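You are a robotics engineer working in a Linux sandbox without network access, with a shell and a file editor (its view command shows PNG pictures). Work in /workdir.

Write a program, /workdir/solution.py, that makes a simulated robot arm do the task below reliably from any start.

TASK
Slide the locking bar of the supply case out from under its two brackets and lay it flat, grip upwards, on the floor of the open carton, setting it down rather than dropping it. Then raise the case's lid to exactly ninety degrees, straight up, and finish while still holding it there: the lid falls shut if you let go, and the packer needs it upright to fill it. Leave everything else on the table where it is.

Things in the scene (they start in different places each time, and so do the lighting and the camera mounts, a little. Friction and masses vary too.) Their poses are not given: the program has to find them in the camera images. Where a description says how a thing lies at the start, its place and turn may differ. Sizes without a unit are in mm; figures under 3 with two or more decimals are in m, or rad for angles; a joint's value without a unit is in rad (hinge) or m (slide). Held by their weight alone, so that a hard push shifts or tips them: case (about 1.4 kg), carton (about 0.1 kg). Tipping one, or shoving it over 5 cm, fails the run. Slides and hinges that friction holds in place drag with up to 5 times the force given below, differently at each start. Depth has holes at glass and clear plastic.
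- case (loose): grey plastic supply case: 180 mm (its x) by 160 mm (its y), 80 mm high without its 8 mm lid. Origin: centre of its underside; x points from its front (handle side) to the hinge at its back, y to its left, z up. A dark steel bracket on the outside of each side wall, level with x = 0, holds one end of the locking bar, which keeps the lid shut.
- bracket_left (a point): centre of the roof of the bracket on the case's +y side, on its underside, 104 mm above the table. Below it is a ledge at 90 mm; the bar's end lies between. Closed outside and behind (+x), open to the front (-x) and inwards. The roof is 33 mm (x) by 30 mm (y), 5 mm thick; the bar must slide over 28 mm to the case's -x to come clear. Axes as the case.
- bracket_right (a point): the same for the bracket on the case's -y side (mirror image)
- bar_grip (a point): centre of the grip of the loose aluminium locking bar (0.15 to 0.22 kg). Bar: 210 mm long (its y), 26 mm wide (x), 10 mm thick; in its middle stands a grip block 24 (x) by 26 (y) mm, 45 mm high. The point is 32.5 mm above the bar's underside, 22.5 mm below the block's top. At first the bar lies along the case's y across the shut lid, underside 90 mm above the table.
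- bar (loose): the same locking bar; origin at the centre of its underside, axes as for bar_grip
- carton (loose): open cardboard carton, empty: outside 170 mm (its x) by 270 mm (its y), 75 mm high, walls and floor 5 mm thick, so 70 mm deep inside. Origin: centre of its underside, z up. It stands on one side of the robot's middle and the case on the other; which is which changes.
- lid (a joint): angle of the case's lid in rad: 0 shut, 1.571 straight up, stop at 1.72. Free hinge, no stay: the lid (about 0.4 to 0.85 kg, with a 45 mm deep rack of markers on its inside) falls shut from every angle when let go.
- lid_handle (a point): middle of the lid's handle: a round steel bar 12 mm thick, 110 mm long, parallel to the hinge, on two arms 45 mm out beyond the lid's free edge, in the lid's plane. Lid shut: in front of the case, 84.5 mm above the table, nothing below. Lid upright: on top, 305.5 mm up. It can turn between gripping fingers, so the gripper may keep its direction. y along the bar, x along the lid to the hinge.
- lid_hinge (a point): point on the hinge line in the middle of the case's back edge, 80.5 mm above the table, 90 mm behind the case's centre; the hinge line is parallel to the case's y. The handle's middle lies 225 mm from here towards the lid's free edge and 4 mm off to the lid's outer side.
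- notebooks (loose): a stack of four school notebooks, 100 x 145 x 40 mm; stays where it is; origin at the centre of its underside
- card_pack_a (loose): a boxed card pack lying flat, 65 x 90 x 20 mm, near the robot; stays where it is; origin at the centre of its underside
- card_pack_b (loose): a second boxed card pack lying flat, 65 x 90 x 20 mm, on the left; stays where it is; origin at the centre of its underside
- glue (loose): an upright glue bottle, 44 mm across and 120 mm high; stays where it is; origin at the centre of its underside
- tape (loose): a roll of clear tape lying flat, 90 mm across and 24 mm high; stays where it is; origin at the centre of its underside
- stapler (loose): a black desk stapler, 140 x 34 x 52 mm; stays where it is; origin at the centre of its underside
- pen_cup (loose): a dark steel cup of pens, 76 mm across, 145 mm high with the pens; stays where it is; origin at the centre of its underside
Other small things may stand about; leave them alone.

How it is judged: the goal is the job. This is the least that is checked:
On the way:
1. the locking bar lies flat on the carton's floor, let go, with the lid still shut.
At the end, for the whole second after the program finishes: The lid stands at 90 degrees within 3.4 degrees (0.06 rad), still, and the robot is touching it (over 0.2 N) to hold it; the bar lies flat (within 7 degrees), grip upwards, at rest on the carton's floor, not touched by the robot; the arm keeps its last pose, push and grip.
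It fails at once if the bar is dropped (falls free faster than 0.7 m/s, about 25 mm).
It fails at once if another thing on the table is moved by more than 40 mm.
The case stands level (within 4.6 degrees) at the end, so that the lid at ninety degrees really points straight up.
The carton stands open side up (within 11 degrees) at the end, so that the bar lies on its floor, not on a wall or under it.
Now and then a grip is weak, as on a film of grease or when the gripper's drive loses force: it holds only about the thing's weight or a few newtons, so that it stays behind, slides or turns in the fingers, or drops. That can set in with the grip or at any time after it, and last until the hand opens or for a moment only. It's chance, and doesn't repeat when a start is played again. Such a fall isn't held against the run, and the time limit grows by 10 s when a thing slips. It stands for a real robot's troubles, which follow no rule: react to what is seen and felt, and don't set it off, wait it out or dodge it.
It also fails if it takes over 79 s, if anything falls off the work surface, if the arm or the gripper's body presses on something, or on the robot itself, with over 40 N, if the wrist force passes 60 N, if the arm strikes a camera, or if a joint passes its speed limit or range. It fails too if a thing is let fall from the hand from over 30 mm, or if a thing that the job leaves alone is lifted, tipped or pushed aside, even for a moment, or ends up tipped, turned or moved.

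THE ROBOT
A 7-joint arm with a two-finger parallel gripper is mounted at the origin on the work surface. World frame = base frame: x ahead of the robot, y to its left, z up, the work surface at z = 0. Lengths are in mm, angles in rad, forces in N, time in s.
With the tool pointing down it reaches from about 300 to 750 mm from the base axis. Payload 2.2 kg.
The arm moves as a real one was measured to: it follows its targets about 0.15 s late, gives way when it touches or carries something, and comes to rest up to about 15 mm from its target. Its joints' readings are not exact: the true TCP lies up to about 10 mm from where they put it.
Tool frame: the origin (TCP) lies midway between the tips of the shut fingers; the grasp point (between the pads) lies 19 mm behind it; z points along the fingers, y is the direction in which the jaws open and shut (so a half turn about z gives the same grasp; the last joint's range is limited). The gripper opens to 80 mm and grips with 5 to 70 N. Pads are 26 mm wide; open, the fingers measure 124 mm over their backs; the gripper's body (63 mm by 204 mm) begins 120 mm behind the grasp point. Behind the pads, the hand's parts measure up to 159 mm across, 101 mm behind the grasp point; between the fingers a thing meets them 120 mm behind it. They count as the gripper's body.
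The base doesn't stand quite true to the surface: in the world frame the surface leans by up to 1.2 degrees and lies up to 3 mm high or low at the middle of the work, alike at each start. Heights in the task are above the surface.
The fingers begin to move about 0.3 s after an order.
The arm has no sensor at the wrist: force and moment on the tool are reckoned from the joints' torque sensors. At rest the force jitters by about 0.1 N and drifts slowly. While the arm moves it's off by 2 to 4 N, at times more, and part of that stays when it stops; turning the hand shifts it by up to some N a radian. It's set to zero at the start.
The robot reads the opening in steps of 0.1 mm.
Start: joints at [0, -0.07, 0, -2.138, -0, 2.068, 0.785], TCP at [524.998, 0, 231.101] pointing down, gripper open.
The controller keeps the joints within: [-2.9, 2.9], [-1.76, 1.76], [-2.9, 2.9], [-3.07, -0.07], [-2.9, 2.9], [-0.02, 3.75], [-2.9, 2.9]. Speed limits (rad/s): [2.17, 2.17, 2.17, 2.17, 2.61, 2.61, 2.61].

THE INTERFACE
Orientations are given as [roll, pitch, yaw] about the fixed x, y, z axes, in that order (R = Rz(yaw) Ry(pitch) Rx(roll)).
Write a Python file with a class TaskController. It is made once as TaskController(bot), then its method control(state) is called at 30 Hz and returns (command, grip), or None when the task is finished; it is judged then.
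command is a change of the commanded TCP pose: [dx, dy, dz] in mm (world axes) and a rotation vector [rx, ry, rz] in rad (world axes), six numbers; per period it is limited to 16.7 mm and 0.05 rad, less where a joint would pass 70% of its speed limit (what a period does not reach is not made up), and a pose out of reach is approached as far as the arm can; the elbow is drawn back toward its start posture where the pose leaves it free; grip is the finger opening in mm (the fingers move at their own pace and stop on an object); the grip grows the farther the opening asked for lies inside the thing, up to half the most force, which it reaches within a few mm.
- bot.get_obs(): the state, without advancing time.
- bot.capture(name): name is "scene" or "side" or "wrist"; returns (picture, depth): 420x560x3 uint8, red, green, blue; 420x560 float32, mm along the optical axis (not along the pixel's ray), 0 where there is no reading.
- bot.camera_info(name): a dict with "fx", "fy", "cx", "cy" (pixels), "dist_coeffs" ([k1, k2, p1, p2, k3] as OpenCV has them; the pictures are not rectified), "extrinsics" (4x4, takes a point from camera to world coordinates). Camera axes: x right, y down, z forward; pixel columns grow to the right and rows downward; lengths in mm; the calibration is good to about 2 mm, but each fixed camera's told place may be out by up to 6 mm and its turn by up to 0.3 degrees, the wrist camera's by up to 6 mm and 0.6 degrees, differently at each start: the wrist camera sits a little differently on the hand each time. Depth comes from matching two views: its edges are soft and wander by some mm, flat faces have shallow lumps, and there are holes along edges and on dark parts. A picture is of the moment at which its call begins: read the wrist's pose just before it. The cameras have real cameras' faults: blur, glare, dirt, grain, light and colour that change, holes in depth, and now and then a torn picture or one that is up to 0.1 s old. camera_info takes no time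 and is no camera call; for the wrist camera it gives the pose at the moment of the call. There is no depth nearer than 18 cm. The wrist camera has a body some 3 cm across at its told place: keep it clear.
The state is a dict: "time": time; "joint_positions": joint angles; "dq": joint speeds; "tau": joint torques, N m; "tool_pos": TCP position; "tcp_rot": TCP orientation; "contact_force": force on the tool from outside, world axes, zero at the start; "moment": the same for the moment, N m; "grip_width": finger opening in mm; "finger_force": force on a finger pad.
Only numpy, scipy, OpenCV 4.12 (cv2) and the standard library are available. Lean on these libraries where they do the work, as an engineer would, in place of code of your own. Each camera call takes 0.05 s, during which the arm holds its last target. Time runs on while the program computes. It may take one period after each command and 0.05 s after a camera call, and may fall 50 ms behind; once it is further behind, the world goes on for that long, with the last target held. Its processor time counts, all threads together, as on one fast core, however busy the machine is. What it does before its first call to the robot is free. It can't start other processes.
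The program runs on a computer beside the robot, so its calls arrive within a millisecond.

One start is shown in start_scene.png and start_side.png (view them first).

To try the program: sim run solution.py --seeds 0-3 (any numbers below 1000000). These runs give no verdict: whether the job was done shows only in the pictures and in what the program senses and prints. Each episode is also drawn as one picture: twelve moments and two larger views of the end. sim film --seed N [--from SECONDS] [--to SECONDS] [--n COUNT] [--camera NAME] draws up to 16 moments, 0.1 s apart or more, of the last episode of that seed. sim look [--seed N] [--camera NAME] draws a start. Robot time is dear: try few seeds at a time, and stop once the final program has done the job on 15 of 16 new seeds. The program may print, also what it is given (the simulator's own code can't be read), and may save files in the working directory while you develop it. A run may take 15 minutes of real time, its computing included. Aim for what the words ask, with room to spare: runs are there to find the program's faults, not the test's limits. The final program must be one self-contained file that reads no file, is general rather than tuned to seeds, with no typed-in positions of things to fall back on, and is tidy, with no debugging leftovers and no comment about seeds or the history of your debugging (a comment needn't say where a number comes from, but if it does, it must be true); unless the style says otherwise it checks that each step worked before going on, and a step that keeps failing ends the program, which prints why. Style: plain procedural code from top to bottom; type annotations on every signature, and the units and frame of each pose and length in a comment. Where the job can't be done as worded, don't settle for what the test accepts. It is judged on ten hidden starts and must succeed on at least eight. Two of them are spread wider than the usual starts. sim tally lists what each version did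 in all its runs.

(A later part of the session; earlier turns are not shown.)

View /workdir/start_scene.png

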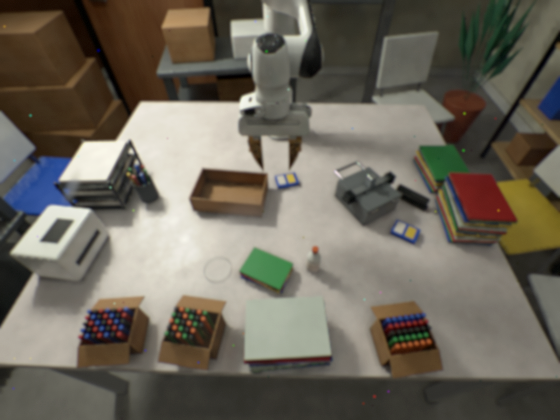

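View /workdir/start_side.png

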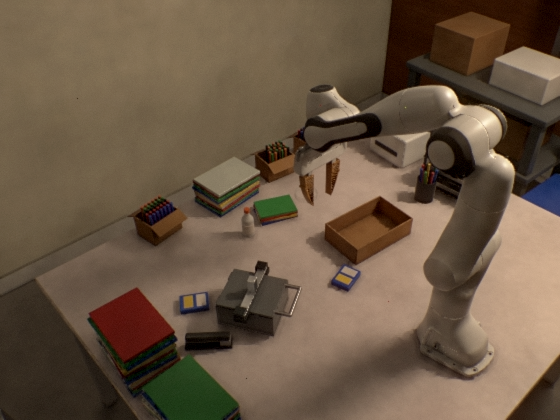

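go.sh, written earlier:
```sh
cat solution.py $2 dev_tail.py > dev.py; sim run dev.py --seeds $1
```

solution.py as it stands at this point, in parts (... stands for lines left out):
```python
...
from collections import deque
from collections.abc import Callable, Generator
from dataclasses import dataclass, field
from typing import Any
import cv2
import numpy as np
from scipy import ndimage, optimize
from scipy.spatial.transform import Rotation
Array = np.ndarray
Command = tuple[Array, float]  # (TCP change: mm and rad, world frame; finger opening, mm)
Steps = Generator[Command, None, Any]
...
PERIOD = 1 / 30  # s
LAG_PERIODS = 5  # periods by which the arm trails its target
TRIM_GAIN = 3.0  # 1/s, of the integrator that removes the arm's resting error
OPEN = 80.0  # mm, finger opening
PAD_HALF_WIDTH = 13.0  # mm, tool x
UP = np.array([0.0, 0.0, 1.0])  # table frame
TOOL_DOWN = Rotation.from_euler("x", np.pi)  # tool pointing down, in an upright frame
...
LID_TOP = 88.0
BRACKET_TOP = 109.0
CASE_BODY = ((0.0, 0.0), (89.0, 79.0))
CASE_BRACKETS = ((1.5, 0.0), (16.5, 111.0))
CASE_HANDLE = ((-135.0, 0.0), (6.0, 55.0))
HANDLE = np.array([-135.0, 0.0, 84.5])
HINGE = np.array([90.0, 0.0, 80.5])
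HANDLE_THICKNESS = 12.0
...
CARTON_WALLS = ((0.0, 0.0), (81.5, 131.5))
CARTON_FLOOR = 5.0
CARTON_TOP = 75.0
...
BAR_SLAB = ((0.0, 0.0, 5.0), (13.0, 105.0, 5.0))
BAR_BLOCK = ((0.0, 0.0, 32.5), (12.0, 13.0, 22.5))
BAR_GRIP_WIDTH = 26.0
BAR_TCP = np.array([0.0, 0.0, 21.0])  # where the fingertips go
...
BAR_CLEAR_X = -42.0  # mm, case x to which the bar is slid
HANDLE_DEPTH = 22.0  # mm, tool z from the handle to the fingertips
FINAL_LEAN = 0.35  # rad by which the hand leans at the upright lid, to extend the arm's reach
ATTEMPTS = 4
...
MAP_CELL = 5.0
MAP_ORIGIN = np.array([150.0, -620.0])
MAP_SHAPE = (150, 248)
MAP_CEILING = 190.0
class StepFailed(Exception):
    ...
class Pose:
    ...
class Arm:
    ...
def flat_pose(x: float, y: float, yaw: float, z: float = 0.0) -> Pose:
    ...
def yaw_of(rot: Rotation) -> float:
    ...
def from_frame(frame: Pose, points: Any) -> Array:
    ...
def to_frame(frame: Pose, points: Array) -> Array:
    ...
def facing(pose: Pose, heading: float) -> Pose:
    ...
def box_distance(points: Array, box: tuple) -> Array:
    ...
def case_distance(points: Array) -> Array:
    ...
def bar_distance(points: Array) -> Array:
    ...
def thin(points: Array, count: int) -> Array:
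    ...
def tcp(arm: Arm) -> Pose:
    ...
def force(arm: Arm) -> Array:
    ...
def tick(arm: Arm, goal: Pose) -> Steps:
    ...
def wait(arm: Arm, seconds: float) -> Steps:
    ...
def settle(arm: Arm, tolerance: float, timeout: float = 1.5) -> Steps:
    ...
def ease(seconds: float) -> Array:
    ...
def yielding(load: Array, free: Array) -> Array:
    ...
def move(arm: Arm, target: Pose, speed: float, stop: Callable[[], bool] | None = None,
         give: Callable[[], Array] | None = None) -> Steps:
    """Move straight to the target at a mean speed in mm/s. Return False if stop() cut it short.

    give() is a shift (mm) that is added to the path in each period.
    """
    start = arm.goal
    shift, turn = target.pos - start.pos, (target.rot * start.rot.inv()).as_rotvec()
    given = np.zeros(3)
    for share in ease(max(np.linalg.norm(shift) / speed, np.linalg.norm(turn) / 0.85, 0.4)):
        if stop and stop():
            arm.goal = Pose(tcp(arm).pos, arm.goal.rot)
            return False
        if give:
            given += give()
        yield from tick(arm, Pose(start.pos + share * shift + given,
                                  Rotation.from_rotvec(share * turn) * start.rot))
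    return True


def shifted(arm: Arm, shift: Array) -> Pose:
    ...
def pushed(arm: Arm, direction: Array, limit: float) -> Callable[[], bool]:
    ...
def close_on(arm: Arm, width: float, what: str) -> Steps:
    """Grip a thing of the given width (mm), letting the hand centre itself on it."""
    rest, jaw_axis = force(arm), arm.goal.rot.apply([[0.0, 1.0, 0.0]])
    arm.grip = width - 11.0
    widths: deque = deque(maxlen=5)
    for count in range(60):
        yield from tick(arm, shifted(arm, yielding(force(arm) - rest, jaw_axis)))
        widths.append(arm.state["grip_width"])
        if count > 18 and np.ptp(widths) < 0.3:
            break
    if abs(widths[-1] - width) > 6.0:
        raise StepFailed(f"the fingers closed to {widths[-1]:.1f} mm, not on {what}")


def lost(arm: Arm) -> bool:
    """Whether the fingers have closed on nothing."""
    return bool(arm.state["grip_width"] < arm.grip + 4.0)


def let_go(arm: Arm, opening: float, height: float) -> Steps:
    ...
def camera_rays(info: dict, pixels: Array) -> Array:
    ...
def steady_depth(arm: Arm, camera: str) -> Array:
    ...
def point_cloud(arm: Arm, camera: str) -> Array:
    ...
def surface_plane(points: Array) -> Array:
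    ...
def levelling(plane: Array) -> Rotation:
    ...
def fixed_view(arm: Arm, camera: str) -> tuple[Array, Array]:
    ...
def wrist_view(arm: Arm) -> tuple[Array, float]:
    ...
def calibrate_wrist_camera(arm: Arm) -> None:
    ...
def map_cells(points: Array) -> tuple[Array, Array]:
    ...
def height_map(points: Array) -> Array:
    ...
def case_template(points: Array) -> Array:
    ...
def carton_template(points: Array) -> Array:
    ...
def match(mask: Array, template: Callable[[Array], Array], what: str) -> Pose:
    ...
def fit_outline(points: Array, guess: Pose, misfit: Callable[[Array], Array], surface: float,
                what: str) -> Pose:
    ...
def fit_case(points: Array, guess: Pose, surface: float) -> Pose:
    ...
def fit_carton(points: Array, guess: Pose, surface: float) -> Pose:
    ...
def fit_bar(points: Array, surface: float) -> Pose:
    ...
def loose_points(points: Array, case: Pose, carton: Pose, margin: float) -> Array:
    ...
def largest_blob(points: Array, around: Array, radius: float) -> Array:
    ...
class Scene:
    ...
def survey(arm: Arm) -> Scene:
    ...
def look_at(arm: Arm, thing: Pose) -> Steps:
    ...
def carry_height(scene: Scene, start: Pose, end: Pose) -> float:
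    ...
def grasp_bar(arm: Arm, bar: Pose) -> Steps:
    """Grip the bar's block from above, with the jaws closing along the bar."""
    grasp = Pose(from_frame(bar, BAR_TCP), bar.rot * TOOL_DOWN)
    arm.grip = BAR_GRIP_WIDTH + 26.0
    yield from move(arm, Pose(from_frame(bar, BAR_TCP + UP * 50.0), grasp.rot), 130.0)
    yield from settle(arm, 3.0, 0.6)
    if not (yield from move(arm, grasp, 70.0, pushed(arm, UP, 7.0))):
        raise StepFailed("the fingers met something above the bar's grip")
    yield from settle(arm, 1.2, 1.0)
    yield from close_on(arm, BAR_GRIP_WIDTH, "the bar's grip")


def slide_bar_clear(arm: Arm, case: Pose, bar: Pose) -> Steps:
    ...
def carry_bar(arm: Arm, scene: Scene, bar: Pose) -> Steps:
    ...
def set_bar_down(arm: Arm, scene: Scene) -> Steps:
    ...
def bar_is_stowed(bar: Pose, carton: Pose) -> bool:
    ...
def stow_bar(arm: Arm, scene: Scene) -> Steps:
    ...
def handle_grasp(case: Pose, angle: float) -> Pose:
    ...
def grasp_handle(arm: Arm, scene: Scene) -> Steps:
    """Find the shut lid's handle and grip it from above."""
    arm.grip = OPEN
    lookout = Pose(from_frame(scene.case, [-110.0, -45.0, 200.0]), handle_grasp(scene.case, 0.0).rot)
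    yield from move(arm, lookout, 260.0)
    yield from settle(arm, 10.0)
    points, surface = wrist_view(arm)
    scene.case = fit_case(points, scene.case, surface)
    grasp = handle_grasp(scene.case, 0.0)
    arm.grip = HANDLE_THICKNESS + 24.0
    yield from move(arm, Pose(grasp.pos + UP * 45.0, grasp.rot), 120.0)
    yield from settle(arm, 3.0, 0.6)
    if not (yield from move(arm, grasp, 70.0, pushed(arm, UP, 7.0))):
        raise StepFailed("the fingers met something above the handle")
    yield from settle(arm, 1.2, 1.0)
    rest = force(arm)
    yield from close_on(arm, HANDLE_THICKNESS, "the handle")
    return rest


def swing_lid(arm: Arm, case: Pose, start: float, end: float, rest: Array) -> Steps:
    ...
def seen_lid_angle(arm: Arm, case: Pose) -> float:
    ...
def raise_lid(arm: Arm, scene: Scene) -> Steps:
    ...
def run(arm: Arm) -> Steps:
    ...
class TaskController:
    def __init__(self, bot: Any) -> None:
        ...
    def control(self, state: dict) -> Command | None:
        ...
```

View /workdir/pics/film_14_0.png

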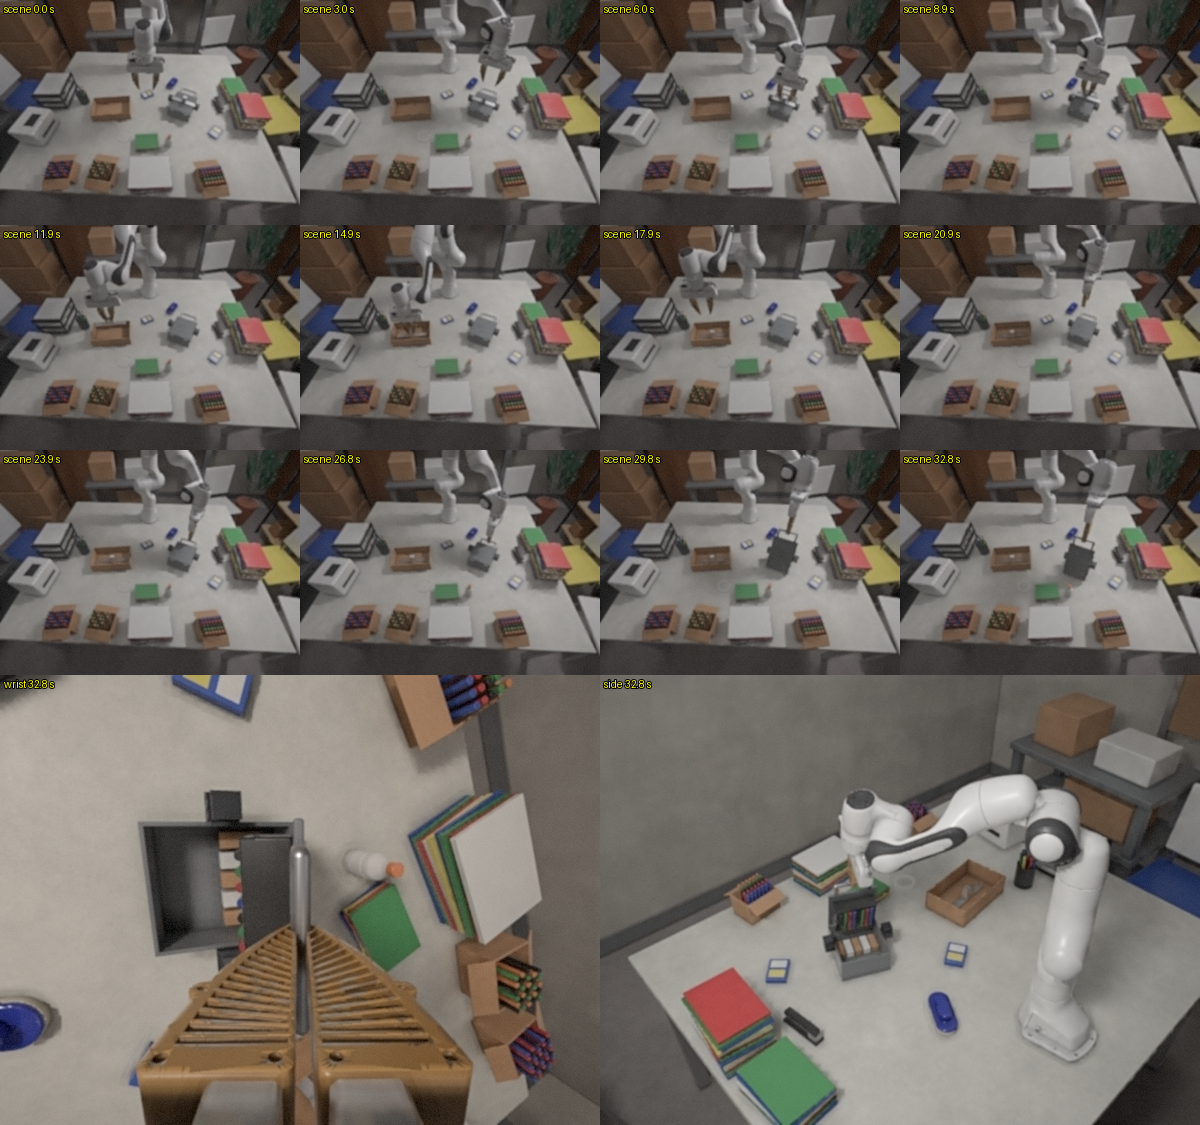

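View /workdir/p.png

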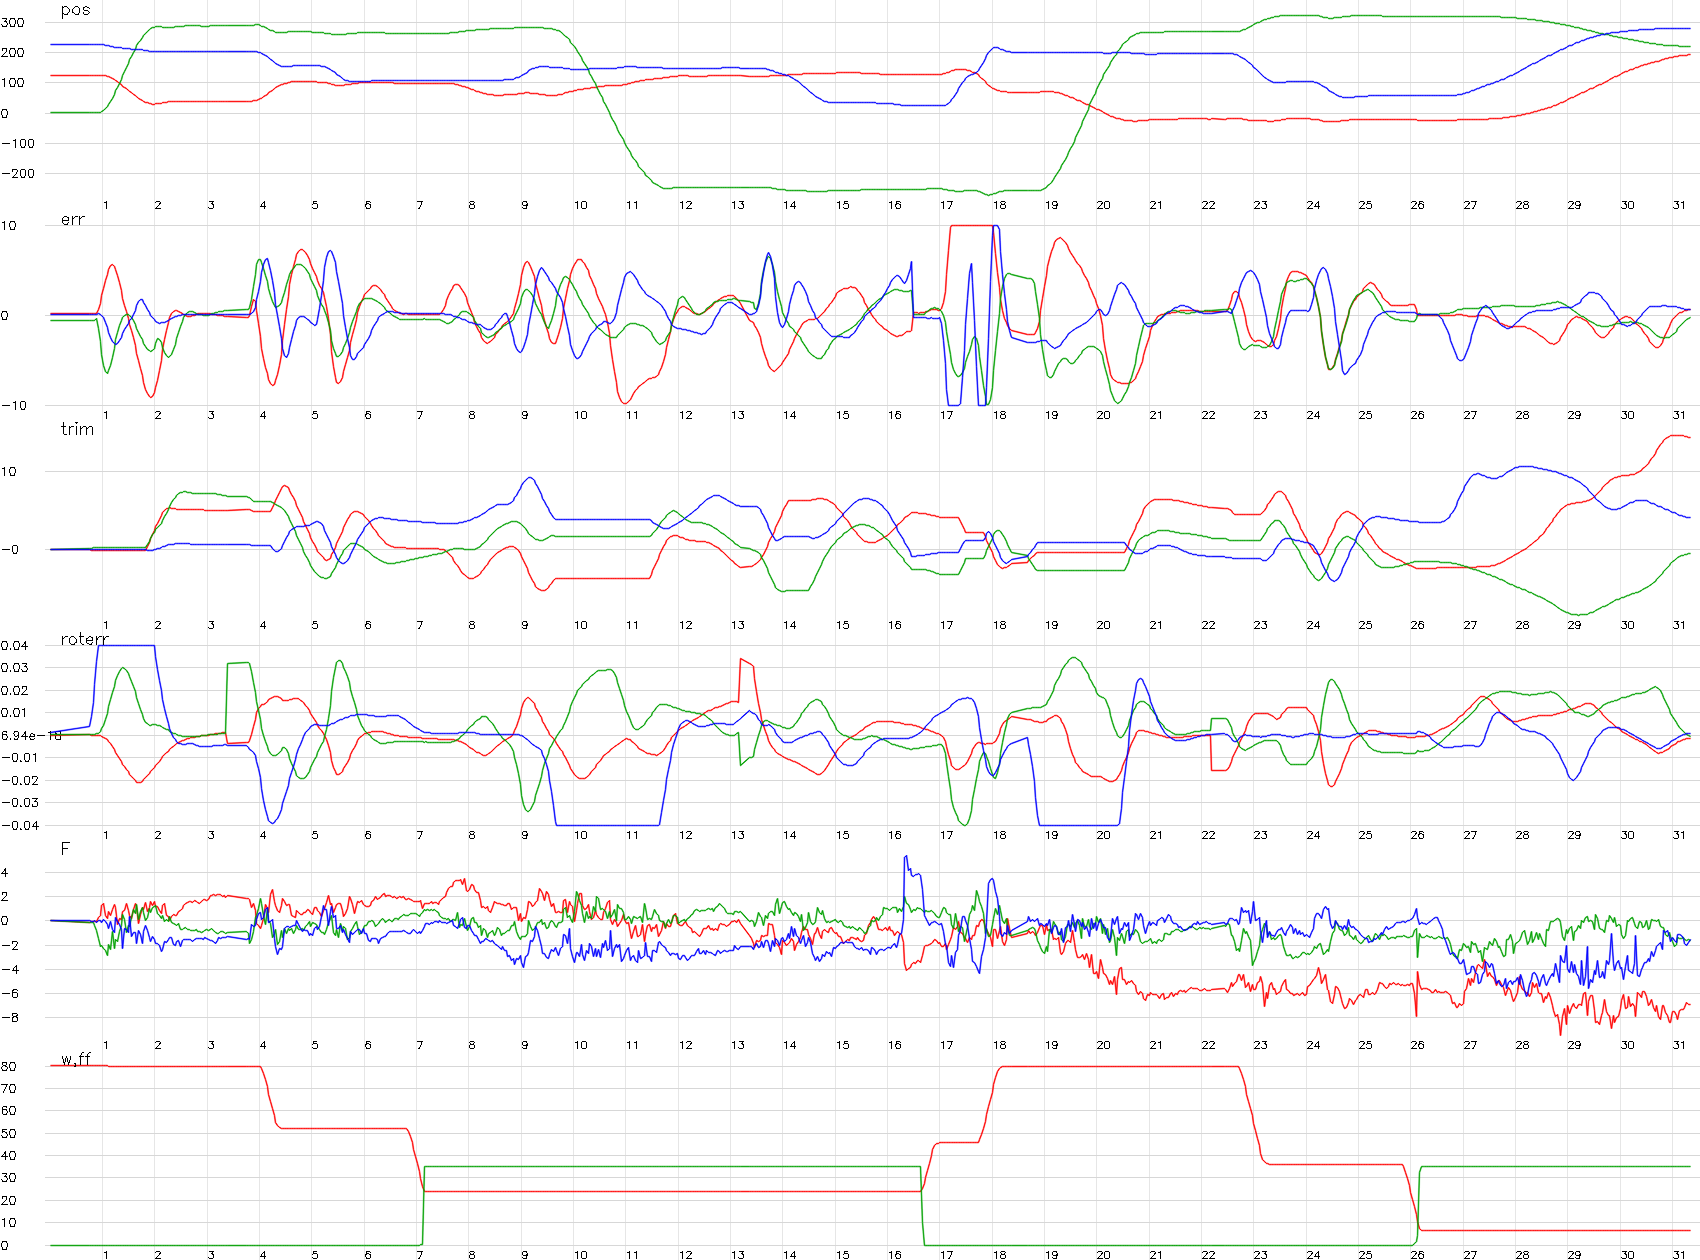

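```bash
cd /workdir; python3 - <<'E'
s=open('solution.py').read()
s=s.replace("""    for share in ease(max(np.linalg.norm(shift) / speed, np.linalg.norm(turn) / 0.85, 0.4)):""","""    distance = np.linalg.norm(shift)
    for share in ease(max(distance / speed, np.sqrt(distance / 90.0), np.linalg.norm(turn) / 0.85,
                          0.3)):""")
s=s.replace("arm.grip = width - 11.0","arm.grip = width - 12.0").replace("if abs(widths[-1] - width) > 6.0:","if lost(arm) or widths[-1] > width + 5.0:").replace("arm.grip + 4.0","arm.grip + 3.0")
s=s.replace("grasp, 70.0,","grasp, 45.0,")
open('solution.py','w').write(s)
E
cat > x1.py <<'E'
def raise_lid(arm, scene):
    rest = yield from grasp_handle(arm, scene)
    yield from swing_lid(arm, scene.case, 0.0, np.pi / 2, rest)
    out=dict(case=(scene.case.pos,scene.case.rot),tcp=(tcp(arm).pos,tcp(arm).rot),scene=fixed_view(arm,'scene')[0],side=fixed_view(arm,'side')[0],wrist=wrist_view(arm))
    out['tcp']=(tcp(arm).pos,tcp(arm).rot)
    pickle.dump(out,open(f'/workdir/d/e{os.getpid()}.pkl','wb'))
E
sh go.sh 1-3 x1.py
cat > t4.py <<'E'
import pickle,glob,cv2,numpy as np
ims=[]
for f in sorted(glob.glob('d/e*.pkl')):
    o=pickle.load(open(f,'rb'));p,R=o['case'];row=[]
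    for n in('scene','side','wrist','top'):
        P=o[n] if n in('scene','side') else o['wrist'][0]
        q=R.inv().apply(P-[p[0],p[1],0]);im=np.zeros((480,480,3),np.uint8)
        if n=='top': q=q[(abs(q[:,:2])<159).all(1)];q=q[np.argsort(q[:,2])];u,v,c=q[:,0]*1.5+240,q[:,1]*1.5+240,q[:,2]*2
        else: q=q[(abs(q[:,0])<159)&(abs(q[:,1])<70)&(q[:,2]>0)&(q[:,2]<319)];u,v,c=q[:,0]*1.5+240,479-q[:,2]*1.5,q[:,1]*1.8+128
        for g in range(15,480,45):im[g,::4]=120;im[::4,g]=120
        im[np.int32(v),np.int32(u)]=cv2.applyColorMap(np.uint8(np.clip(c,0,255))[:,None],cv2.COLORMAP_TURBO)[:,0];row.append(im)
    ims.append(np.hstack(row))
cv2.imwrite('w.png',np.vstack(ims))
E
python3 t4.py
```

View /workdir/w.png

```text
seed 1: ran (38.73 s, 0.47 s of it while the program computed)
  peaks (forces smoothed over 0.04 s; joint_speed as a share of its limit): {'wrist_N': 5.86, 'joint_speed': 0.69}
  printed:
      0.7 survey -> [ 462.5 -297.5    0. ] [ 0.  0. 18.][632.5 322.5   0. ] [ 0.  0. -2.][ 4.4 -1.1  0. ]
      4.3 fit_case -> [ 460.4 -310.6   -3.1] [ 0.   0.  17.1]
      4.4 fit_bar -> [ 457.7 -310.7   86.8] [ 0.  -0.4 17.1]
      8.8 grasp_bar done tcp[ 459.8 -311.8  107.4] F[1.  0.7 0.9] w24.1 ff35.0
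     10.3 slide_bar_clear done tcp[ 417.5 -320.   111. ] F[ 0.9  1.  -1.8] w23.9 ff35.0
     10.3 carry_height -> 131.0000
     15.6 carry_bar done tcp[631.9 322.6 149.4] F[ 0.3  0.2 -2.6] w23.9 ff35.0
     15.8 fit_carton -> [641.9 324.8  -3. ] [ 0.   0.  -3.6]
     18.8 set_bar_down done tcp[639.2 323.3  22.1] F[-2.5 -1.9  5.6] w24.1 ff35.0
     22.0 fit_carton -> [640.2 323.9  -3.4] [ 0.   0.  -3.5]
     22.1 fit_bar -> [638.7 322.6   1.4] [ 0.   0.1 -3.6]
     26.6 fit_case -> [ 458.5 -311.3   -2.8] [ 0.   0.  17.5]
     31.0 grasp_handle done tcp[ 331.  -350.9   60.3] F[1.4 7.  0.8] w8.7 ff35.0
     37.0 swing_lid done tcp[ 556.1 -280.1  286.2] F[-3.9  7.  -1.7] w8.7 ff35.0
    log /workdir/d/r9414.pkl
seed 2: ran (33.62 s, 0.55 s of it while the program computed)
  peaks (forces smoothed over 0.04 s; joint_speed as a share of its limit): {'wrist_N': 6.71, 'joint_speed': 0.35}
  printed:
      0.7 survey -> [582.5 187.5   0. ] [0. 0. 2.][ 637.5 -197.5    0. ] [  0.   0. -14.][-1.  -2.9  0. ]
      2.6 fit_case -> [583.7 173.9  -8.2] [0.  0.  1.5]
      2.7 fit_bar -> [582.6 173.9  81.8] [ 0.  -0.7  1.8]
      7.1 grasp_bar done tcp[584.  174.4 102.9] F[-0.8 -0.4  0.8] w24.1 ff35.0
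      8.5 slide_bar_clear done tcp[538.3 172.4 105. ] F[ 0.5 -0.8 -2.1] w24.1 ff35.0
      8.5 carry_height -> 131.0000
     12.3 carry_bar done tcp[ 638.9 -196.2  142.3] F[ 1.1 -1.7 -1.6] w24.1 ff35.0
     12.5 fit_carton -> [ 636.9 -212.    -5.9] [  0.    0.  -15.1]
     15.6 set_bar_down done tcp[ 633.8 -210.8   19.5] F[-3.3  1.5  9.2] w24.2 ff35.0
     18.7 fit_carton -> [ 636.7 -212.6   -5.9] [  0.    0.  -15.2]
     18.8 fit_bar -> [ 632.7 -211.5   -1.1] [  0.   -0.6 -15.4]
     21.6 fit_case -> [583.9 172.8  -7.8] [0. 0. 2.]
     25.9 grasp_handle done tcp[449.  168.1  54.1] F[ 1.2  1.4 -3. ] w8.7 ff35.0
     31.9 swing_lid done tcp[687.4 176.  282.6] F[-3.3  0.3  3.1] w8.7 ff35.0
    log /workdir/d/r9413.pkl
seed 3: ran (35.91 s, 0.57 s of it while the program computed)
  peaks (forces smoothed over 0.04 s; joint_speed as a share of its limit): {'wrist_N': 6.22, 'joint_speed': 0.26}
  printed:
      0.7 survey -> [587.5 257.5   0. ] [  0.   0. -10.][ 582.5 -282.5    0. ] [  0.   0. -10.][0.4 1.5 0. ]
      4.0 fit_case -> [589.7 258.   -0.4] [  0.    0.  -10.4]
      4.1 fit_bar -> [588.4 256.9  89.7] [ -0.   -0.3 -10.5]
      8.2 grasp_bar done tcp[589.3 256.5 110.8] F[ 0.1 -0.2 -0.4] w23.9 ff35.0
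      9.5 slide_bar_clear done tcp[545.7 263.5 112.2] F[-0.6 -0.9 -3.2] w23.9 ff35.0
      9.5 carry_height -> 131.0000
     14.3 carry_bar done tcp[ 584.1 -281.9  151.9] F[-0.6  0.3 -3.7] w23.9 ff35.0
     14.4 fit_carton -> [ 585.6 -287.1   -2.4] [  0.    0.  -12.3]
     17.4 set_bar_down done tcp[ 583.4 -284.8   23.4] F[-3.5  1.4  4.4] w24.1 ff35.0
     20.5 fit_carton -> [ 585.5 -288.3   -2. ] [  0.    0.  -12.1]
     20.6 fit_bar -> [ 581.5 -286.6    3.1] [  0.    0.  -12.7]
     24.7 fit_case -> [588.8 259.1  -0.7] [ 0.   0.  -9.7]
     29.2 grasp_handle done tcp[455.4 281.2  60.1] F[-0.9  0.  -4. ] w8.7 ff35.0
     34.2 swing_lid done tcp[688.7 243.7 288.9] F[-3.5  1.7  2.9] w8.7 ff35.0
    log /workdir/d/r9418.pkl
seed 1 drawn, picture: /workdir/pics/film_17_1.png
seed 2 drawn, picture: /workdir/pics/film_17_2.png
seed 3 drawn, picture: /workdir/pics/film_17_3.png
3 run
```

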